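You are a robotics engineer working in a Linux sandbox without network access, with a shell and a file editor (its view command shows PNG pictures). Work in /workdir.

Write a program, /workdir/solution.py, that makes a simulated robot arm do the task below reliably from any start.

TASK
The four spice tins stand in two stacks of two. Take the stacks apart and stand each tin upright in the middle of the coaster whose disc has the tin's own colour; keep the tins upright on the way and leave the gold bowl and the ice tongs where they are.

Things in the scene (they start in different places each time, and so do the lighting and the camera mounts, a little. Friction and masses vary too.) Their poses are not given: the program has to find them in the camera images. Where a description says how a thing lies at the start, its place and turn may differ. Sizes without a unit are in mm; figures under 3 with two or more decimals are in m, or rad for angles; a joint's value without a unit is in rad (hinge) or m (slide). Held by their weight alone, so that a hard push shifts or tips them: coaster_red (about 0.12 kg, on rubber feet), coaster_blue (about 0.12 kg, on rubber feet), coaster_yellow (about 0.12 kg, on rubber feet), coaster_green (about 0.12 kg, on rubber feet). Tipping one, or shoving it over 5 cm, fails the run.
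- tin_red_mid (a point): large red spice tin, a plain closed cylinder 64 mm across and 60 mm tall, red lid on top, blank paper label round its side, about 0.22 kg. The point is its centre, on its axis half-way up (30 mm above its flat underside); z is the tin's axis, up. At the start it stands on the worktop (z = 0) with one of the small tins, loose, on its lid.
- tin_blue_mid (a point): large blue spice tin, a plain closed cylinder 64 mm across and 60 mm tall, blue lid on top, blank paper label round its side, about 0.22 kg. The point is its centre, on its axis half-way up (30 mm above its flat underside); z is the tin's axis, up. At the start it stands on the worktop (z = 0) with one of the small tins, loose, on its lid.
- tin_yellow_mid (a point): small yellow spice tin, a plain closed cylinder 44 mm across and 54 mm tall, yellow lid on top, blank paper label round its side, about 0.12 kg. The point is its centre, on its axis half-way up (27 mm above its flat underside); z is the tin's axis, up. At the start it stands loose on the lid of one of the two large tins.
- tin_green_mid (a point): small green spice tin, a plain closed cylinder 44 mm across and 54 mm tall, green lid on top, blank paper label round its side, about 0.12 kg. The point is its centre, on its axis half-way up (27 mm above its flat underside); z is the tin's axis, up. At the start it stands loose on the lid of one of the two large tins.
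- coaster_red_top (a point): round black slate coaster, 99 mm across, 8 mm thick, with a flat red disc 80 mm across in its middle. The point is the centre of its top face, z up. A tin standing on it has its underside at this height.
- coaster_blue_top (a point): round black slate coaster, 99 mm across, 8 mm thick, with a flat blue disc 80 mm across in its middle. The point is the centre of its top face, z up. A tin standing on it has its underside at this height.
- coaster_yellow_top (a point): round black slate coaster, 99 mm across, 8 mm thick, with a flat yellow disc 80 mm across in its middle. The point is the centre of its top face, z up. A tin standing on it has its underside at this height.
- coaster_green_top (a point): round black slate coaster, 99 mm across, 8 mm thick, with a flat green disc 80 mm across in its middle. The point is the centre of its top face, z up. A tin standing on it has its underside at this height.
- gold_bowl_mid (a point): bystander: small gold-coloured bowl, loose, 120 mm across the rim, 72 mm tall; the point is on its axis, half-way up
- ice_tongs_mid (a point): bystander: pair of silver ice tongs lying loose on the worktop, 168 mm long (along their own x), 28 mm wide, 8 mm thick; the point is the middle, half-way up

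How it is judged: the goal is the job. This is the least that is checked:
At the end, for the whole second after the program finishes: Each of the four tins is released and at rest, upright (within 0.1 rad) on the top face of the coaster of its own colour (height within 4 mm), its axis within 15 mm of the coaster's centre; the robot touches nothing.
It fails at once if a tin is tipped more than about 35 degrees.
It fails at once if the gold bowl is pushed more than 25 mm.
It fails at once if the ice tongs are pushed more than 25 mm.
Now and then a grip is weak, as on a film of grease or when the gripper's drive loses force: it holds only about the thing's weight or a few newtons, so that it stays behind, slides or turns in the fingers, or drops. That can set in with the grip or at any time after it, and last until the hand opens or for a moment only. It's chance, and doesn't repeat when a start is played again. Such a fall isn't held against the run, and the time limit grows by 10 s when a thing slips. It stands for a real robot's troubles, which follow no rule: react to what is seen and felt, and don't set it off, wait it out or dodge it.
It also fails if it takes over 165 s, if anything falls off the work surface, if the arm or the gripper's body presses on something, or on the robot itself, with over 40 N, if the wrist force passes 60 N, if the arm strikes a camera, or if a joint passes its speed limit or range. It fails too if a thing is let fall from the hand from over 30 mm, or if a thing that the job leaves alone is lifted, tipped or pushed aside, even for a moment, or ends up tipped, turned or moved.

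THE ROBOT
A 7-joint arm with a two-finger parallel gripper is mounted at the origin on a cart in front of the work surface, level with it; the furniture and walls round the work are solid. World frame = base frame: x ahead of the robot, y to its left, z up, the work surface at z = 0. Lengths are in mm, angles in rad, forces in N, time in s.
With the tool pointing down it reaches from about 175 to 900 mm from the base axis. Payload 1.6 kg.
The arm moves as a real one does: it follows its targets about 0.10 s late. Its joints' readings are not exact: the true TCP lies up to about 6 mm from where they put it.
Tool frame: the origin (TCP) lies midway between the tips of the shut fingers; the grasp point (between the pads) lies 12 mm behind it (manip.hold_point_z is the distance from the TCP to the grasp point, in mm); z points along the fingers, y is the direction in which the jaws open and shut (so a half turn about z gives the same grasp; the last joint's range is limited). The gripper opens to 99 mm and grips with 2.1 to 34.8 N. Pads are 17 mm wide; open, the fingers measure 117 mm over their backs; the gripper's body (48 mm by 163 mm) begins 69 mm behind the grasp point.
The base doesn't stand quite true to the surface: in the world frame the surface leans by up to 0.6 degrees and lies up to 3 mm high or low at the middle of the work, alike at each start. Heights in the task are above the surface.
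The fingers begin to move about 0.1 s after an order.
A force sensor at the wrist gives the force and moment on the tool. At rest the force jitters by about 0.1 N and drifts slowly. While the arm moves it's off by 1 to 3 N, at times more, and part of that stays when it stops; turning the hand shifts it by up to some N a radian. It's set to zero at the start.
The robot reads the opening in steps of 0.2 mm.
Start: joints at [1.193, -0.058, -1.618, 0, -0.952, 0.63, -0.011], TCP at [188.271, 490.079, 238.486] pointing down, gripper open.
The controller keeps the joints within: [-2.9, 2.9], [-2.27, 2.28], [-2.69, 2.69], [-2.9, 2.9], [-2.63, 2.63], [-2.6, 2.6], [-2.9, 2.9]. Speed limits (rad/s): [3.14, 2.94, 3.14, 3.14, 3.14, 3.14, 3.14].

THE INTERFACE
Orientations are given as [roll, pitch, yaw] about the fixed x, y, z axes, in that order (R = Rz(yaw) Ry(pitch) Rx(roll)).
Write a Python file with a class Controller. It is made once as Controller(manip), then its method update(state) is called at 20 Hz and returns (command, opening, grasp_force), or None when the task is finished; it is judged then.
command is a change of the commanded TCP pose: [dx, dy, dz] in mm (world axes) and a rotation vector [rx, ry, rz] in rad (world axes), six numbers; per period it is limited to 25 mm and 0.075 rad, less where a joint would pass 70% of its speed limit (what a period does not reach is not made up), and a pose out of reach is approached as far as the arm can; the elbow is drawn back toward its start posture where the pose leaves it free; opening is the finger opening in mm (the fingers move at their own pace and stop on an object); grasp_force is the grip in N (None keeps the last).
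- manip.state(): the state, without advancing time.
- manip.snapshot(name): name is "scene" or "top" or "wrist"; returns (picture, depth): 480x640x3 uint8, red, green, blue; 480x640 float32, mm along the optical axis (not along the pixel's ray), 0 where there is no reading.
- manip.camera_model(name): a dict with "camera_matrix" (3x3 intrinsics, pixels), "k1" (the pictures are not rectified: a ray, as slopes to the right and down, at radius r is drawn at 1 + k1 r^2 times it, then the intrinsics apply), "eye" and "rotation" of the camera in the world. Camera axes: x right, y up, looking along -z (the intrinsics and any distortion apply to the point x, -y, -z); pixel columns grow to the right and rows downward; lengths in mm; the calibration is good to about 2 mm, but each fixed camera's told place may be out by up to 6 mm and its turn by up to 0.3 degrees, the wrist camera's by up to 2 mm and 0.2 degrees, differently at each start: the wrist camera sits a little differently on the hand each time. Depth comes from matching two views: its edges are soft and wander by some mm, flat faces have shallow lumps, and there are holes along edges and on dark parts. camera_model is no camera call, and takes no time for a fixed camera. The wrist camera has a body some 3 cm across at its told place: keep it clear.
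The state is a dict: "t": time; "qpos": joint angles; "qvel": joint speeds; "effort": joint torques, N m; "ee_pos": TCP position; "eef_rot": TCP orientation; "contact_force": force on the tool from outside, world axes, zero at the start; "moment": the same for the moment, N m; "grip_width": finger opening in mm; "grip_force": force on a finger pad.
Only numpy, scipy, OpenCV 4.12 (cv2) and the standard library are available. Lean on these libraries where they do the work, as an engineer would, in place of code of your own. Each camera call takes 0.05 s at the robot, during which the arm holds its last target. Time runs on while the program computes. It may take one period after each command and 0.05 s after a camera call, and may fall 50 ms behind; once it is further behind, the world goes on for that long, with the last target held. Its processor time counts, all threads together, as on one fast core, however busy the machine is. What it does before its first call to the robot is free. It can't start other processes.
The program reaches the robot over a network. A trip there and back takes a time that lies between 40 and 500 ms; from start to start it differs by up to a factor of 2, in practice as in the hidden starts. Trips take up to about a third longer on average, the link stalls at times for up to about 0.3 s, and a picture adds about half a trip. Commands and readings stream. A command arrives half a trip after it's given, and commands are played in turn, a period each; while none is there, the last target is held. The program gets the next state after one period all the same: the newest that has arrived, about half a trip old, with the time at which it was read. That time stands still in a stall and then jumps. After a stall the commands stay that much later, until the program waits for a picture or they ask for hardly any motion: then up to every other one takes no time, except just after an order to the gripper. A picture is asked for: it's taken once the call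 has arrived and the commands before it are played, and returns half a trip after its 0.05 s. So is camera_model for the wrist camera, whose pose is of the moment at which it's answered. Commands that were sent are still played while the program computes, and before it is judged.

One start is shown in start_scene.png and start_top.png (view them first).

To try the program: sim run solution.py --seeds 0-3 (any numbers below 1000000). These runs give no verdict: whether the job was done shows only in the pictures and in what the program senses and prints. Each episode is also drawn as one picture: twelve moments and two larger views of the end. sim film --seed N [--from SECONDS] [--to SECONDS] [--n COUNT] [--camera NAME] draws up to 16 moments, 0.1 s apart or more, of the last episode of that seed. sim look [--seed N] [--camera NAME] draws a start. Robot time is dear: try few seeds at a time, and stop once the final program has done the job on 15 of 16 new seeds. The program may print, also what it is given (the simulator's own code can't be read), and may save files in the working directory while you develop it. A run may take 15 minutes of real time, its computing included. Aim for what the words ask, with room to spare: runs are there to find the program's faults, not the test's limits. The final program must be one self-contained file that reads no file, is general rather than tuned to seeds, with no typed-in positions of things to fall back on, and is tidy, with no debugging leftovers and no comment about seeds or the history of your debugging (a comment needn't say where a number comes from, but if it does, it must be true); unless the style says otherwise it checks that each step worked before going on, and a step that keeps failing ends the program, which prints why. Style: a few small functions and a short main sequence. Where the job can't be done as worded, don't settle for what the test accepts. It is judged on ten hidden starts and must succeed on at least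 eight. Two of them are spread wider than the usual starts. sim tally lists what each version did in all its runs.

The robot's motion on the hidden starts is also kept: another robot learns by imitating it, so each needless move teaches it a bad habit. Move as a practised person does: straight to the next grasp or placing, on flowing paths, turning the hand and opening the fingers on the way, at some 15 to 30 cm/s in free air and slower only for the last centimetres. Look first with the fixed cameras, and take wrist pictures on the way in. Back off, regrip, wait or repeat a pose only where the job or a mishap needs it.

View /workdir/start_scene.png

View /workdir/start_top.png

```bash
cd /workdir; ls -la; sim --help; sim run --help; sim look --help; sim film --help; nproc; python3 -V
```

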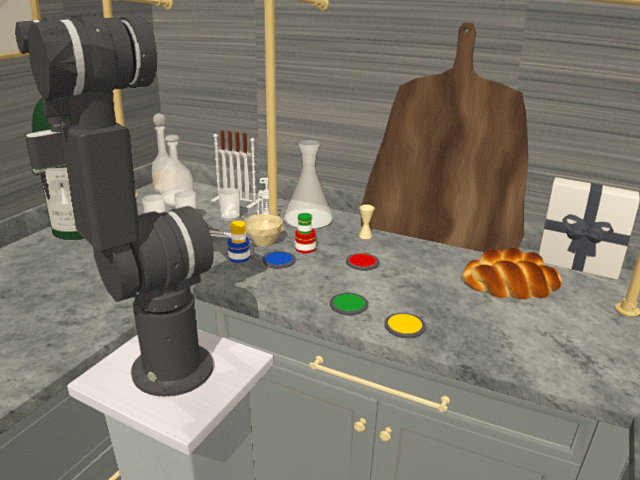

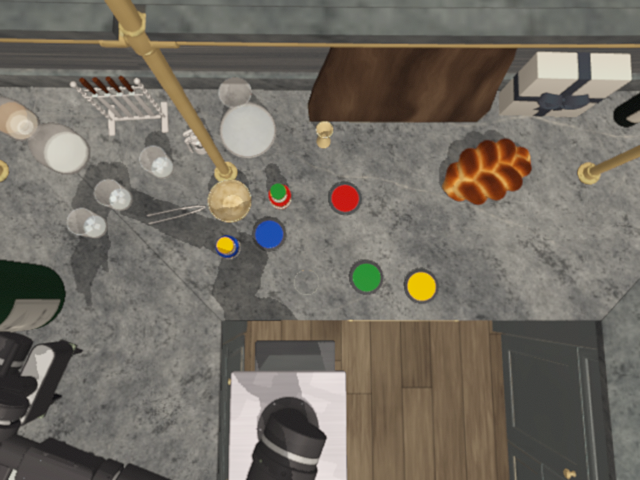

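```text
total 924
drwxr-xr-x  3 agent agent   4096 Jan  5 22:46 .
drwxr-xr-x 23 root  root    4096 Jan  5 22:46 ..
drwxr-xr-x  2 agent agent   4096 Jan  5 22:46 pics
-rw-r--r--  1 agent agent 524727 Jan  1  1970 start_scene.png
-rw-r--r--  1 agent agent 403698 Jan  1  1970 start_top.png
usage: sim [-h] {run,look,film,tally} ...

positional arguments:
  {run,look,film,tally}

options:
  -h, --help            show this help message and exit
usage: sim run [-h] [--seeds SEEDS] [--film] program

positional arguments:
  program

options:
  -h, --help     show this help message and exit
  --seeds SEEDS
  --film
usage: sim look [-h] [--seed SEED] [--camera CAMERA]

options:
  -h, --help       show this help message and exit
  --seed SEED
  --camera CAMERA
usage: sim film [-h] [--seed SEED] [--from START] [--to STOP] [--n N]
                [--camera CAMERA]

options:
  -h, --help       show this help message and exit
  --seed SEED
  --from START
  --to STOP
  --n N
  --camera CAMERA
4
Python 3.13.15
```

```bash
cd /workdir; mkdir -p data; cat > grab.py <<'E'
import numpy as np, pickle, time
class Controller:
    def __init__(s, m):
        s.m=m
        d={}
        print(m.state(), m.hold_point_z, [a for a in dir(m) if a[0]!='_'])
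        for n in ('top','scene','wrist'):
            d[n]=(m.snapshot(n), m.camera_model(n))
            print(n, d[n][1], m.state()['t'])
        pickle.dump(d, open('data/g_%d.pkl'%int(abs(d['top'][1]['eye'][0]*1000)),'wb'))
        print('file', int(abs(d['top'][1]['eye'][0]*1000)))
    def update(s, st): return None
E
sim run grab.py --seeds 0-7; ls data pics
```

```text
seed 0: ran (2.02 s)
  peaks (forces smoothed over 0.04 s; joint_speed as a share of its limit): {'wrist_N': 0.02, 'joint_speed': 0.0}
  printed:
    {'t': 0.0, 'qpos': array([ 1.19269962e+00, -5.75916469e-02, -1.61848844e+00,  6.26972190e-05,
           -9.51953920e-01,  6.29811466e-01, -1.12977509e-02]), 'qvel': array([-1.05738625e-03, -4.48451430e-04, -4.02338195e-04, -5.19260891e-04,
           -4.40105763e-05,  1.29225649e-03, -6.14999112e-05]), 'effort': array([-7.76532203e-02, -2.02114149e+01,  2.11443102e+01, -5.55466074e-01,
            1.52840075e+00, -1.80757794e-02,  3.68159895e-02]), 'ee_pos': array([188.09179181, 489.69529938, 238.03134296]), 'eef_rot': array([ 3.14151788e+00, -1.06874810e-03, -1.93759459e+00]), 'contact_force': array([0., 0., 0.]), 'moment': array([-0.00136607, -0.00088362, -0.00205479]), 'grip_force': 0.0, 'grip_width': 99.012} 11.5 ['PlanningError', 'camera_model', 'hold_point_z', 'snapshot', 'state']
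    top {'camera_matrix': array([[486.98202642,   0.        , 315.41090054],
           [  0.        , 486.98202642, 231.52932601],
           [  0.        ,   0.        ,   1.        ]]), 'k1': 0.025852224468601435, 'eye': array([ 353.68835987,  -43.55549884, 1383.86390315]), 'rotation': array([ 0.15054077, -0.00442455, -1.56816634])} 0.1417
    scene {'camera_matrix': array([[528.57891748,   0.        , 314.23137405],
           [  0.        , 528.57891748, 239.41568043],
           [  0.        ,   0.        ,   1.        ]]), 'k1': -0.1260023907571506, 'eye': array([-643.93079236, -657.496573  ,  706.42878915]), 'rotation': array([ 1.12351021,  0.02859713, -1.12678361])} 0.375
    wrist {'camera_matrix': array([[480.88449673,   0.        , 318.19703093],
           [  0.        , 480.88449673, 238.60072915],
           [  0.        ,   0.        ,   1.        ]]), 'k1': -0.013361292694182982, 'eye': array([206.99789531, 570.63894472, 388.20624244]), 'rotation': array([-3.09076870e-01,  3.27300766e-04, -3.66822052e-01])} 0.6667
    file 353688
seed 1: ran (1.77 s)
  peaks (forces smoothed over 0.04 s; joint_speed as a share of its limit): {'wrist_N': 0.02, 'joint_speed': 0.0}
  printed:
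    {'t': 0.0, 'qpos': array([ 1.19270108e+00, -5.75903103e-02, -1.61849047e+00,  6.12454933e-05,
           -9.51953508e-01,  6.29815324e-01, -1.13006336e-02]), 'qvel': array([-9.26876086e-04, -1.17002348e-04,  1.30042034e-03,  2.52830825e-04,
            6.80202261e-05,  6.14806863e-04,  1.94193284e-04]), 'effort': array([-7.22843776e-02, -2.01714656e+01,  2.11635153e+01, -5.07910915e-01,
            1.56398707e+00, -2.73245381e-03,  3.61904911e-02]), 'ee_pos': array([188.09094109, 489.69363246, 238.02957684]), 'eef_rot': array([ 3.14151925e+00, -1.07558007e-03, -1.93759026e+00]), 'contact_force': array([0., 0., 0.]), 'moment': array([ 0.00202768, -0.00463924,  0.00137257]), 'grip_force': 0.0, 'grip_width': 99.012} 11.5 ['PlanningError', 'camera_model', 'hold_point_z', 'snapshot', 'state']
    top {'camera_matrix': array([[486.98202642,   0.        , 315.41090054],
           [  0.        , 486.98202642, 231.52932601],
           [  0.        ,   0.        ,   1.        ]]), 'k1': 0.025852224468601435, 'eye': array([ 353.45440351,  -54.25639714, 1379.40532036]), 'rotation': array([ 0.12610881, -0.00653689, -1.58995103])} 0.1083
    scene {'camera_matrix': array([[528.57891748,   0.        , 314.23137405],
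           [  0.        , 528.57891748, 239.41568043],
           [  0.        ,   0.        ,   1.        ]]), 'k1': -0.1260023907571506, 'eye': array([-627.75369846, -639.10567564,  709.01870887]), 'rotation': array([ 1.12690579,  0.0032797 , -1.11321265])} 0.2417
    wrist {'camera_matrix': array([[480.88449673,   0.        , 318.19703093],
           [  0.        , 480.88449673, 238.60072915],
           [  0.        ,   0.        ,   1.        ]]), 'k1': -0.013361292694182982, 'eye': array([206.99849523, 570.63879121, 388.20787109]), 'rotation': array([-3.09077256e-01,  3.27257725e-04, -3.66822034e-01])} 0.45
    file 353454
seed 2: ran (1.87 s)
  peaks (forces smoothed over 0.04 s; joint_speed as a share of its limit): {'wrist_N': 0.02, 'joint_speed': 0.0}
  printed:
    {'t': 0.0, 'qpos': array([ 1.19270304e+00, -5.75902604e-02, -1.61848954e+00,  6.25612147e-05,
           -9.51955094e-01,  6.29816494e-01, -1.12996617e-02]), 'qvel': array([ 3.91455093e-04,  2.39089989e-04,  8.71658109e-04, -1.16991345e-03,
           -4.21546691e-05,  1.59417729e-04, -8.16891681e-05]), 'effort': array([-7.83739207e-02, -2.02081345e+01,  2.11038079e+01, -5.55901827e-01,
            1.53934529e+00, -1.53644781e-02, -6.39548210e-03]), 'ee_pos': array([188.08925471, 489.69362411, 238.02992969]), 'eef_rot': array([ 3.14151792e+00, -1.07743388e-03, -1.93758926e+00]), 'contact_force': array([0., 0., 0.]), 'moment': array([ 0.00051066,  0.00266417, -0.00145101]), 'grip_force': 0.0, 'grip_width': 99.012} 11.5 ['PlanningError', 'camera_model', 'hold_point_z', 'snapshot', 'state']
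    top {'camera_matrix': array([[486.98202642,   0.        , 315.41090054],
           [  0.        , 486.98202642, 231.52932601],
           [  0.        ,   0.        ,   1.        ]]), 'k1': 0.025852224468601435, 'eye': array([ 339.79215318,  -61.71437866, 1408.32275705]), 'rotation': array([ 0.14635995,  0.00480498, -1.59997087])} 0.2167
    scene {'camera_matrix': array([[528.57891748,   0.        , 314.23137405],
           [  0.        , 528.57891748, 239.41568043],
           [  0.        ,   0.        ,   1.        ]]), 'k1': -0.1260023907571506, 'eye': array([-648.5761604 , -657.77672918,  715.03222827]), 'rotation': array([ 1.12082059, -0.00302536, -1.11279366])} 0.3583
    wrist {'camera_matrix': array([[480.88449673,   0.        , 318.19703093],
           [  0.        , 480.88449673, 238.60072915],
           [  0.        ,   0.        ,   1.        ]]), 'k1': -0.013361292694182982, 'eye': array([206.99811702, 570.63695452, 388.21014326]), 'rotation': array([-3.09076909e-01,  3.26999958e-04, -3.66822033e-01])} 0.55
    file 339792
seed 3: ran (1.84 s)
  peaks (forces smoothed over 0.04 s; joint_speed as a share of its limit): {'wrist_N': 0.02, 'joint_speed': 0.0}
  printed:
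    {'t': 0.0, 'qpos': array([ 1.19270163e+00, -5.75905228e-02, -1.61849099e+00,  6.23954724e-05,
           -9.51951545e-01,  6.29814555e-01, -1.12992018e-02]), 'qvel': array([-7.44118747e-05,  4.15233323e-04,  1.60678714e-04, -9.62113907e-04,
           -4.74547977e-04, -6.05681315e-04, -1.98076604e-04]), 'effort': array([-3.78149798e-02, -2.01910748e+01,  2.11246650e+01, -5.92385625e-01,
            1.53830668e+00,  7.82309144e-03,  4.45280785e-02]), 'ee_pos': array([188.0905433 , 489.6946759 , 238.02954868]), 'eef_rot': array([ 3.14151813e+00, -1.07314212e-03, -1.93759113e+00]), 'contact_force': array([0., 0., 0.]), 'moment': array([-0.00134951, -0.00187606, -0.00286883]), 'grip_force': 0.0, 'grip_width': 99.012} 11.5 ['PlanningError', 'camera_model', 'hold_point_z', 'snapshot', 'state']
    top {'camera_matrix': array([[486.98202642,   0.        , 315.41090054],
           [  0.        , 486.98202642, 231.52932601],
           [  0.        ,   0.        ,   1.        ]]), 'k1': 0.025852224468601435, 'eye': array([ 355.03084432,  -62.1522529 , 1403.20592613]), 'rotation': array([ 0.13328372,  0.00205516, -1.58320885])} 0.1167
    scene {'camera_matrix': array([[528.57891748,   0.        , 314.23137405],
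           [  0.        , 528.57891748, 239.41568043],
           [  0.        ,   0.        ,   1.        ]]), 'k1': -0.1260023907571506, 'eye': array([-639.01351977, -646.0908263 ,  719.24753894]), 'rotation': array([ 1.12554072, -0.02553645, -1.08850992])} 0.275
    wrist {'camera_matrix': array([[480.88449673,   0.        , 318.19703093],
           [  0.        , 480.88449673, 238.60072915],
           [  0.        ,   0.        ,   1.        ]]), 'k1': -0.013361292694182982, 'eye': array([206.99781715, 570.63815836, 388.207408  ]), 'rotation': array([-3.09076967e-01,  3.27319841e-04, -3.66822112e-01])} 0.5083
    file 355030
seed 4: ran (1.76 s)
  peaks (forces smoothed over 0.04 s; joint_speed as a share of its limit): {'wrist_N': 0.02, 'joint_speed': 0.0}
  printed:
    {'t': 0.0, 'qpos': array([ 1.19270142e+00, -5.75902489e-02, -1.61848995e+00,  6.35649101e-05,
           -9.51953203e-01,  6.29814456e-01, -1.13023667e-02]), 'qvel': array([-4.22940615e-04, -4.75154472e-04, -7.29274403e-05, -3.08773595e-04,
           -1.32251224e-04, -2.41423269e-04, -2.00390637e-04]), 'effort': array([-6.40374248e-02, -2.02404657e+01,  2.11100663e+01, -5.48575594e-01,
            1.52013325e+00,  3.72279472e-02, -1.60731922e-02]), 'ee_pos': array([188.09011529, 489.69459416, 238.02983742]), 'eef_rot': array([ 3.14151695e+00, -1.07391694e-03, -1.93758816e+00]), 'contact_force': array([0., 0., 0.]), 'moment': array([ 0.00532861, -0.00382723,  0.00572232]), 'grip_force': 0.0, 'grip_width': 99.012} 11.5 ['PlanningError', 'camera_model', 'hold_point_z', 'snapshot', 'state']
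    top {'camera_matrix': array([[486.98202642,   0.        , 315.41090054],
           [  0.        , 486.98202642, 231.52932601],
           [  0.        ,   0.        ,   1.        ]]), 'k1': 0.025852224468601435, 'eye': array([ 355.63672497,  -56.05751286, 1376.00222048]), 'rotation': array([ 0.15267667, -0.00636616, -1.60344432])} 0.1083
    scene {'camera_matrix': array([[528.57891748,   0.        , 314.23137405],
           [  0.        , 528.57891748, 239.41568043],
           [  0.        ,   0.        ,   1.        ]]), 'k1': -0.1260023907571506, 'eye': array([-632.49928227, -635.25479745,  730.67569843]), 'rotation': array([ 1.10438642, -0.00569937, -1.11778571])} 0.25
    wrist {'camera_matrix': array([[480.88449673,   0.        , 318.19703093],
           [  0.        , 480.88449673, 238.60072915],
           [  0.        ,   0.        ,   1.        ]]), 'k1': -0.013361292694182982, 'eye': array([206.99886229, 570.63953479, 388.20794662]), 'rotation': array([-3.09077109e-01,  3.27490660e-04, -3.66821968e-01])} 0.4333
    file 355636
seed 5: ran (2.03 s)
  peaks (forces smoothed over 0.04 s; joint_speed as a share of its limit): {'wrist_N': 0.02, 'joint_speed': 0.0}
  printed:
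    {'t': 0.0, 'qpos': array([ 1.19270174e+00, -5.75917954e-02, -1.61849033e+00,  6.01713648e-05,
           -9.51952926e-01,  6.29812624e-01, -1.13028084e-02]), 'qvel': array([-6.02650319e-04, -8.69955521e-04,  6.08204402e-04, -5.33173737e-04,
           -8.11501138e-05, -1.18827886e-03, -7.17844055e-04]), 'effort': array([ -0.04737468, -20.25016869,  21.14668041,  -0.61077405,
             1.51292431,  -0.02528582,   0.05311869]), 'ee_pos': array([188.0914529 , 489.69467458, 238.03048819]), 'eef_rot': array([ 3.14152038e+00, -1.07067863e-03, -1.93758744e+00]), 'contact_force': array([0., 0., 0.]), 'moment': array([-0.00045033,  0.00120539,  0.00193225]), 'grip_force': 0.0, 'grip_width': 99.012} 11.5 ['PlanningError', 'camera_model', 'hold_point_z', 'snapshot', 'state']
    top {'camera_matrix': array([[486.98202642,   0.        , 315.41090054],
           [  0.        , 486.98202642, 231.52932601],
           [  0.        ,   0.        ,   1.        ]]), 'k1': 0.025852224468601435, 'eye': array([ 330.12428122,  -55.80376418, 1406.06811905]), 'rotation': array([ 0.15814392, -0.00338375, -1.59049458])} 0.1167
    scene {'camera_matrix': array([[528.57891748,   0.        , 314.23137405],
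           [  0.        , 528.57891748, 239.41568043],
           [  0.        ,   0.        ,   1.        ]]), 'k1': -0.1260023907571506, 'eye': array([-637.02524356, -629.83396657,  707.61629027]), 'rotation': array([ 1.14250025,  0.01083666, -1.1246322 ])} 0.475
    wrist {'camera_matrix': array([[480.88449673,   0.        , 318.19703093],
           [  0.        , 480.88449673, 238.60072915],
           [  0.        ,   0.        ,   1.        ]]), 'k1': -0.013361292694182982, 'eye': array([206.99757521, 570.63693466, 388.20900049]), 'rotation': array([-3.09076963e-01,  3.27328838e-04, -3.66822030e-01])} 0.7
    file 330124
seed 6: ran (2.02 s)
  peaks (forces smoothed over 0.04 s; joint_speed as a share of its limit): {'wrist_N': 0.02, 'joint_speed': 0.0}
  printed:
    {'t': 0.0, 'qpos': array([ 1.19269949e+00, -5.75920349e-02, -1.61849038e+00,  6.17697852e-05,
           -9.51955579e-01,  6.29816242e-01, -1.13002850e-02]), 'qvel': array([-1.06061079e-04, -5.45022330e-04,  5.20013081e-05, -2.42758421e-04,
           -2.92897417e-04, -2.95950425e-04, -1.15870586e-04]), 'effort': array([-3.01584889e-02, -2.01735358e+01,  2.11460151e+01, -5.48299549e-01,
            1.49527174e+00,  5.11299477e-03,  8.29867690e-03]), 'ee_pos': array([188.09115029, 489.6924776 , 238.03036872]), 'eef_rot': array([ 3.14151871e+00, -1.07674501e-03, -1.93759219e+00]), 'contact_force': array([0., 0., 0.]), 'moment': array([0.00234429, 0.00085311, 0.0010873 ]), 'grip_force': 0.0, 'grip_width': 99.012} 11.5 ['PlanningError', 'camera_model', 'hold_point_z', 'snapshot', 'state']
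    top {'camera_matrix': array([[486.98202642,   0.        , 315.41090054],
           [  0.        , 486.98202642, 231.52932601],
           [  0.        ,   0.        ,   1.        ]]), 'k1': 0.025852224468601435, 'eye': array([ 337.90641351,  -74.52531893, 1406.99167874]), 'rotation': array([ 1.42994441e-01, -8.45643070e-04, -1.54709510e+00])} 0.15
    scene {'camera_matrix': array([[528.57891748,   0.        , 314.23137405],
           [  0.        , 528.57891748, 239.41568043],
           [  0.        ,   0.        ,   1.        ]]), 'k1': -0.1260023907571506, 'eye': array([-626.14688436, -629.56560915,  731.67330673]), 'rotation': array([ 1.12145155,  0.01750626, -1.12474008])} 0.3917
    wrist {'camera_matrix': array([[480.88449673,   0.        , 318.19703093],
           [  0.        , 480.88449673, 238.60072915],
           [  0.        ,   0.        ,   1.        ]]), 'k1': -0.013361292694182982, 'eye': array([206.99828789, 570.638623  , 388.20781795]), 'rotation': array([-3.09077095e-01,  3.27303384e-04, -3.66821974e-01])} 0.675
    file 337906
seed 7: ran (1.97 s)
  peaks (forces smoothed over 0.04 s; joint_speed as a share of its limit): {'wrist_N': 0.02, 'joint_speed': 0.0}
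  printed:
    {'t': 0.0, 'qpos': array([ 1.19270002e+00, -5.75901992e-02, -1.61849069e+00,  5.96112848e-05,
           -9.51953192e-01,  6.29813096e-01, -1.13003617e-02]), 'qvel': array([-1.24496096e-04, -4.84534730e-07,  1.06921502e-03, -1.03075241e-03,
           -1.45665817e-04,  2.86517004e-04, -5.34607079e-04]), 'effort': array([ 4.31875649e-03, -2.02358356e+01,  2.10795733e+01, -5.11330688e-01,
            1.51719596e+00, -6.10253360e-02,  3.97521777e-02]), 'ee_pos': array([188.09233374, 489.69384113, 238.02943655]), 'eef_rot': array([ 3.14152091e+00, -1.07338218e-03, -1.93759161e+00]), 'contact_force': array([0., 0., 0.]), 'moment': array([-0.00286161,  0.00191638,  0.00519159]), 'grip_force': 0.0, 'grip_width': 99.012} 11.5 ['PlanningError', 'camera_model', 'hold_point_z', 'snapshot', 'state']
    top {'camera_matrix': array([[486.98202642,   0.        , 315.41090054],
           [  0.        , 486.98202642, 231.52932601],
           [  0.        ,   0.        ,   1.        ]]), 'k1': 0.025852224468601435, 'eye': array([ 354.76687779,  -45.3383623 , 1376.10293529]), 'rotation': array([ 0.13382087, -0.02760137, -1.58639887])} 0.1417
    scene {'camera_matrix': array([[528.57891748,   0.        , 314.23137405],
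           [  0.        , 528.57891748, 239.41568043],
           [  0.        ,   0.        ,   1.        ]]), 'k1': -0.1260023907571506, 'eye': array([-657.86809929, -650.83517734,  703.39887566]), 'rotation': array([ 1.1471605 ,  0.01293239, -1.13446458])} 0.35
    wrist {'camera_matrix': array([[480.88449673,   0.        , 318.19703093],
           [  0.        , 480.88449673, 238.60072915],
           [  0.        ,   0.        ,   1.        ]]), 'k1': -0.013361292694182982, 'eye': array([206.99933038, 570.63917839, 388.20957397]), 'rotation': array([-3.09077004e-01,  3.27220073e-04, -3.66821974e-01])} 0.625
    file 354766
8 run
data:
g_330124.pkl
g_337906.pkl
g_339792.pkl
g_353454.pkl
g_353688.pkl
g_354766.pkl
g_355030.pkl
g_355636.pkl

pics:
```

```bash
cd /workdir; i=0; for f in 353688 353454 339792 355030 355636 330124 337906 354766; do mv data/g_$f.pkl data/s$i.pkl; i=$((i+1)); done
cat > v.py <<'E'
import pickle,cv2,numpy as np
D=[pickle.load(open(f'data/s{i}.pkl','rb')) for i in range(8)]
t=[cv2.resize(d['top'][0][0][90:340,130:530],None,fx=1.9,fy=1.9,interpolation=cv2.INTER_CUBIC) for d in D]
cv2.imwrite('a.png',np.vstack([np.hstack(t[i:i+2]) for i in range(0,8,2)])[...,::-1])
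d=D[0]
def dv(z,a,b): 
    c=cv2.applyColorMap(np.clip((z-a)/(b-a)*255,0,255).astype('u1'),cv2.COLORMAP_TURBO);c[z==0]=0;return c
cv2.imwrite('b.png',np.vstack([np.hstack([d[n][0][0][...,::-1],dv(d[n][0][1],a,b)]) for n,a,b in(('top',1100,1500),('scene',800,2000),('wrist',100,500))]))
E
python3 v.py
```

View /workdir/a.png

View /workdir/b.png

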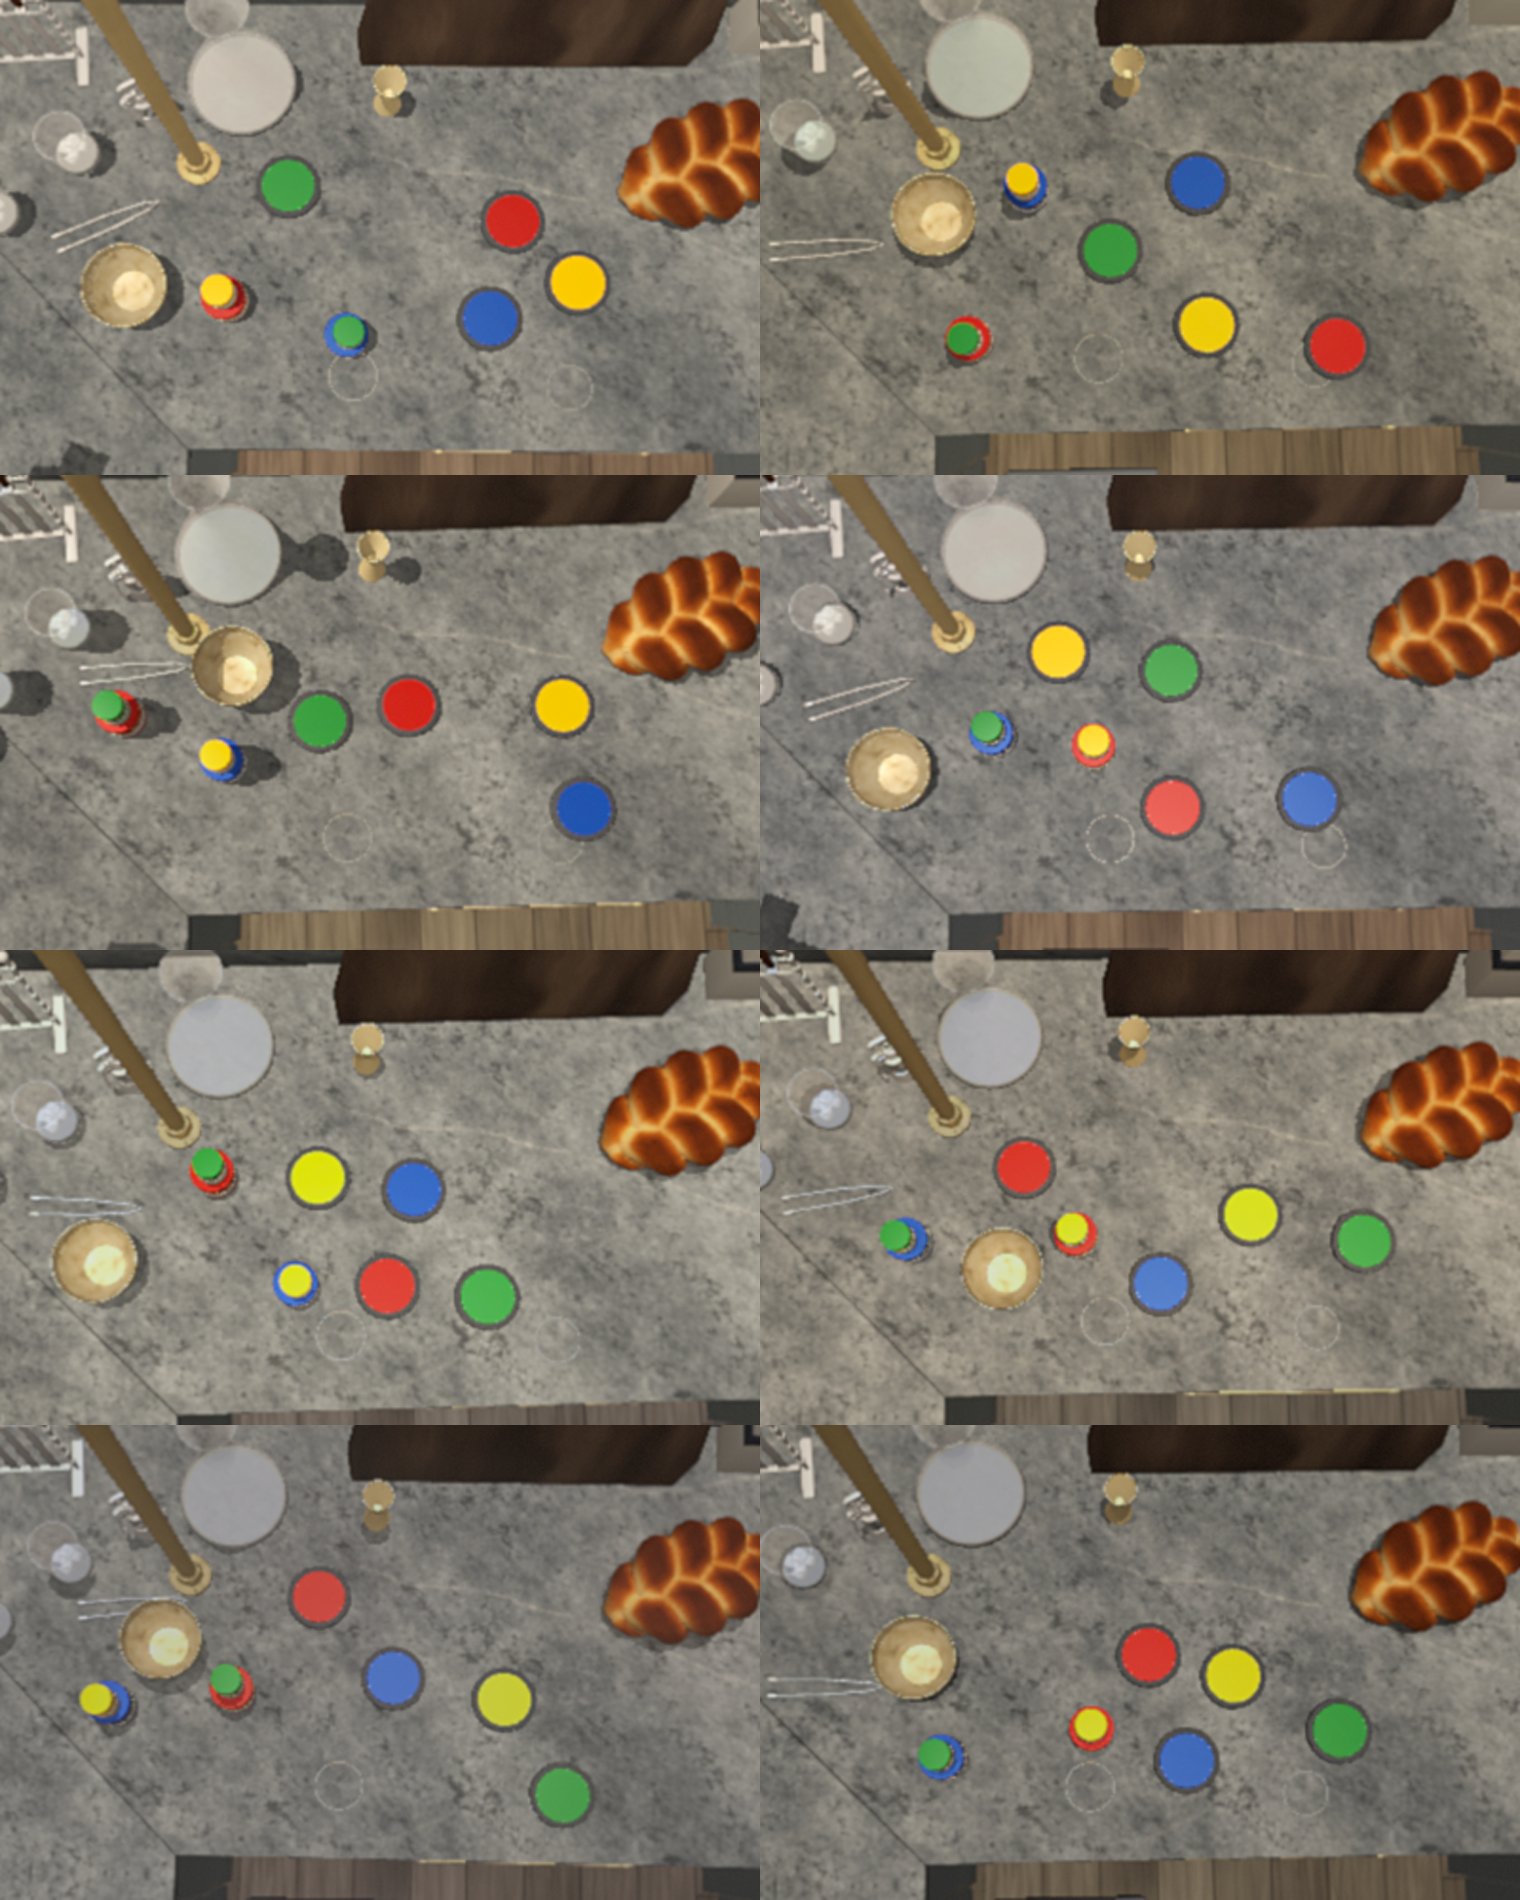

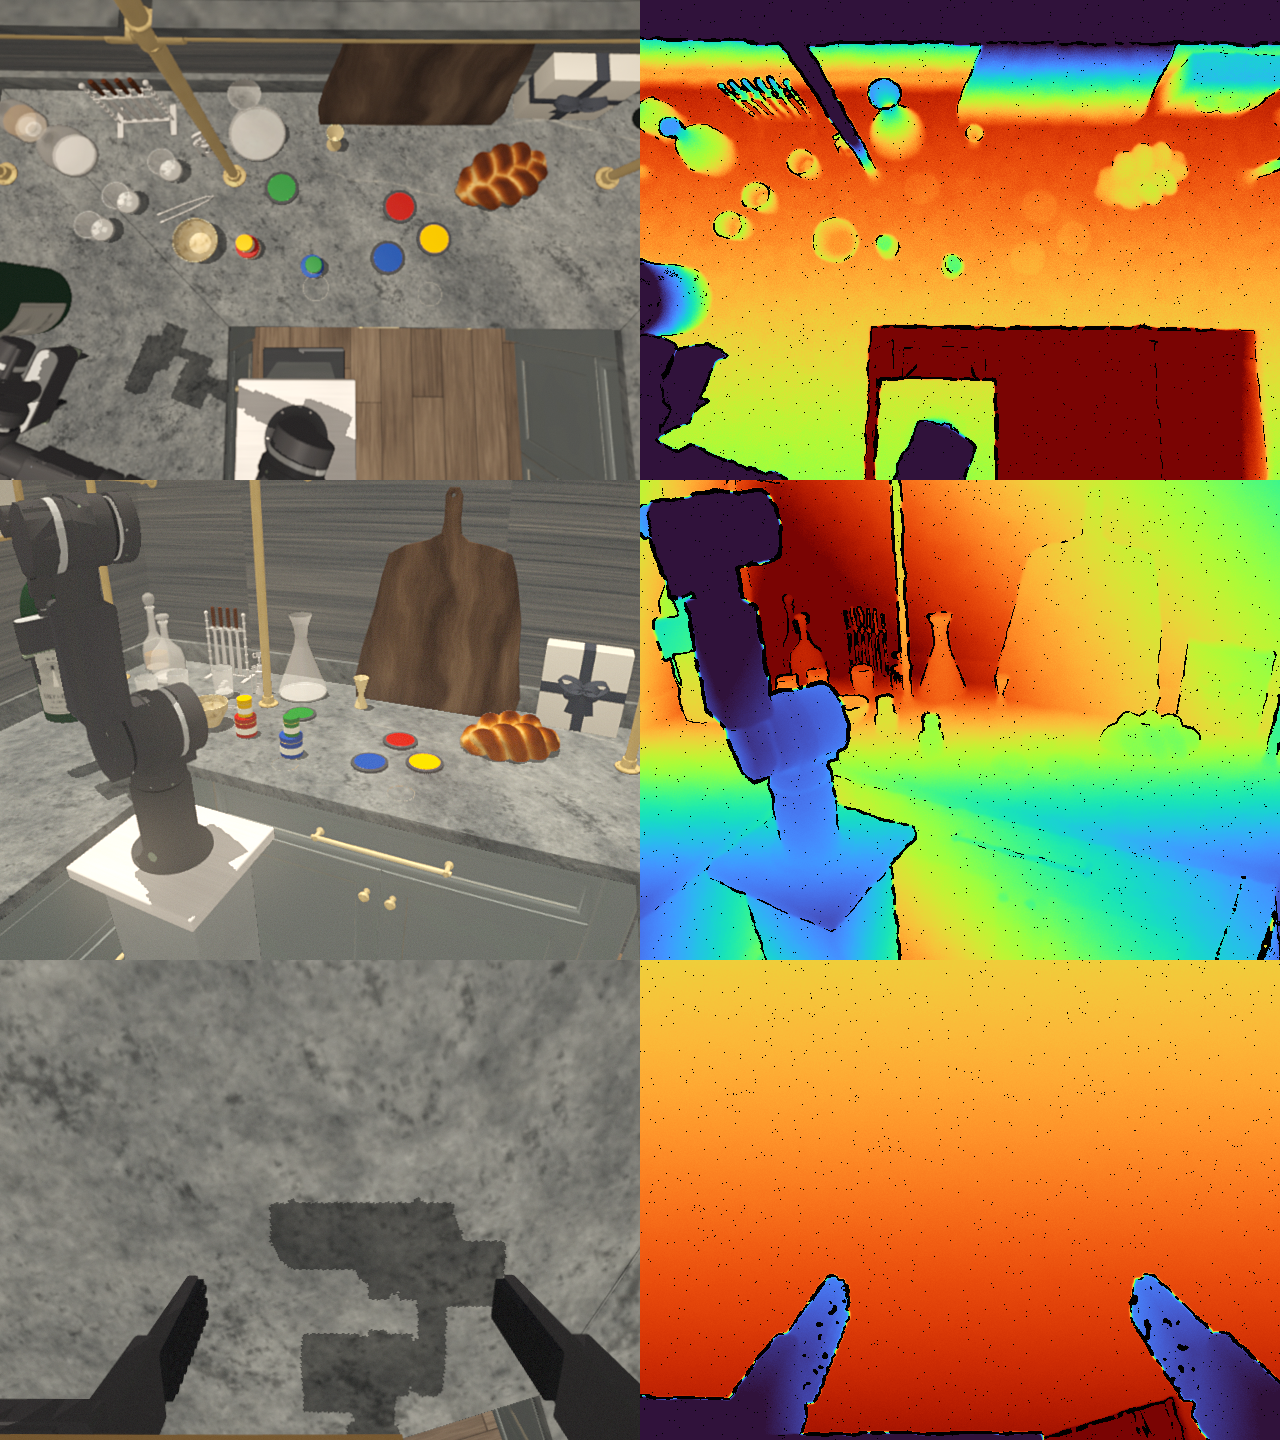

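```bash
cd /workdir; cat > v2.py <<'E'
import pickle,cv2,numpy as np
from scipy.spatial.transform import Rotation as Ro
D=[pickle.load(open(f'data/s{i}.pkl','rb')) for i in range(8)]
def cloud(v):
    (im,z),c=v
    u,w=np.meshgrid(np.arange(640.),np.arange(480.))
    r=cv2.undistortPoints(np.stack([u,w],-1).reshape(-1,1,2),c['camera_matrix'],np.array([c['k1'],0,0,0])).reshape(480,640,2)
    ray=np.dstack([r[...,0],-r[...,1],-np.ones_like(u)])@Ro.from_euler('xyz',c['rotation']).as_matrix().T
    return c['eye']+ray*z[...,None],z>0,im
out=[]
for n in('top','scene'):
  P,ok,im=cloud(D[4][n]);P=P[ok];C=im[ok]
  o=np.argsort(P[:,2]);P=P[o];C=C[o]
  r=((1000-P[:,0])/4).astype(int);c=((900-P[:,1])/4).astype(int)
  k=(r>=0)&(r<300)&(c>=0)&(c<425)
  H=np.zeros((300,425));H[r[k],c[k]]=P[k,2];I=np.zeros((300,425,3),'u1');I[r[k],c[k]]=C[k]
  a=[cv2.resize(x,None,fx=2,fy=2,interpolation=0) for x in(cv2.applyColorMap(np.clip(H/600*255,0,255).astype('u1'),cv2.COLORMAP_TURBO),I[...,::-1])]
  for x in a:
    for g in range(0,850,50): x[:,g]=128; cv2.putText(x,str(900-2*g),(g,10),0,.35,(255,255,255))
    for g in range(0,600,50): x[g]=128; cv2.putText(x,str(1000-2*g),(0,g),0,.35,(255,255,255))
  out.append(np.hstack(a))
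cv2.imwrite('a.png',np.vstack(out))
for d in D:
  for n in ('top','scene','wrist'):
    P,ok,im=cloud(d[n]);P=P[ok]
    k=(abs(P[:,2])<25)
    if n!='wrist':k&=(P[:,0]>330)&(P[:,0]<750)&(abs(P[:,1])<450)
    Q=P[k]
    c0=[500,0,0] if n!='wrist' else [180,470,0]
    for t in(15,6,4,4):
      A=np.c_[Q[:,:2]-c0[:2],np.ones(len(Q))];p=np.linalg.lstsq(A,Q[:,2],rcond=None)[0];e=A@p-Q[:,2];Q=Q[abs(e)<t]
    print(n,p.round(4),e.std().round(2),end=' | ')
  print()
c=D[0]['wrist'][1];R=Ro.from_euler('xyz',[3.14151788,-1.0687e-3,-1.93759])
print(R.inv().apply(c['eye']-[188.09,489.695,238.03]),(R.inv()*Ro.from_euler('xyz',c['rotation'])).as_matrix())
E
python3 v2.py; sim look --seed 4 --camera scene; sim look --seed 4 --camera foo
```

View /workdir/a.png

```text
top [-3.1000e-03 -1.4000e-03  1.8799e+00] 2.11 | scene [-1.0000e-04  3.0000e-03  1.5474e+00] 1.95 | wrist [-0.0078 -0.0102 -0.0456] 0.81 | 
top [-4.2000e-03  9.0000e-04 -1.8341e+00] 2.1 | scene [3.7000e-03 9.0000e-04 3.0736e+00] 1.93 | wrist [-0.006  -0.0112  0.0108] 0.81 | 
top [-1.2000e-03 -1.8000e-03  4.4039e+00] 2.11 | scene [-2.3000e-03  3.6000e-03  2.4237e+00] 1.91 | wrist [-0.0034 -0.0112 -1.298 ] 0.81 | 
top [-2.700e-03 -6.200e-03  3.539e+00] 2.09 | scene [ 2.6000e-03 -5.6000e-03  4.4388e+00] 1.96 | wrist [-0.0067 -0.011   0.2289] 0.8 | 
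top [-3.8000e-03 -2.5000e-03 -4.3236e+00] 2.11 | scene [-0.0012 -0.0018  0.1434] 1.93 | wrist [-0.006  -0.0114 -2.3135] 0.81 | 
top [-0.0037 -0.0027  0.9839] 2.11 | scene [-0.0032 -0.004   1.5643] 1.95 | wrist [-0.0046 -0.0107 -2.5898] 0.81 | 
top [-4.0000e-04 -5.5000e-03  6.7797e+00] 2.1 | scene [ 2.0000e-04 -1.0000e-03  5.7195e+00] 1.96 | wrist [-0.0064 -0.0112  1.4155] 0.81 | 
top [ 3.5000e-03 -1.8000e-03  2.3043e+00] 2.09 | scene [-1.9000e-03 -6.0000e-04 -1.6363e+00] 1.99 | wrist [-0.0051 -0.0128  0.9065] 0.81 | 
[ -82.18000519   11.38951569 -150.26330279] [[ 2.80285869e-05 -9.52939308e-01 -3.03161137e-01]
 [-9.99999968e-01  4.98560213e-05 -2.49168971e-04]
 [ 2.52557315e-04  3.03161134e-01 -9.52939276e-01]]
picture: /workdir/pics/look_1.png
refused: cameras: scene, top, wrist
```

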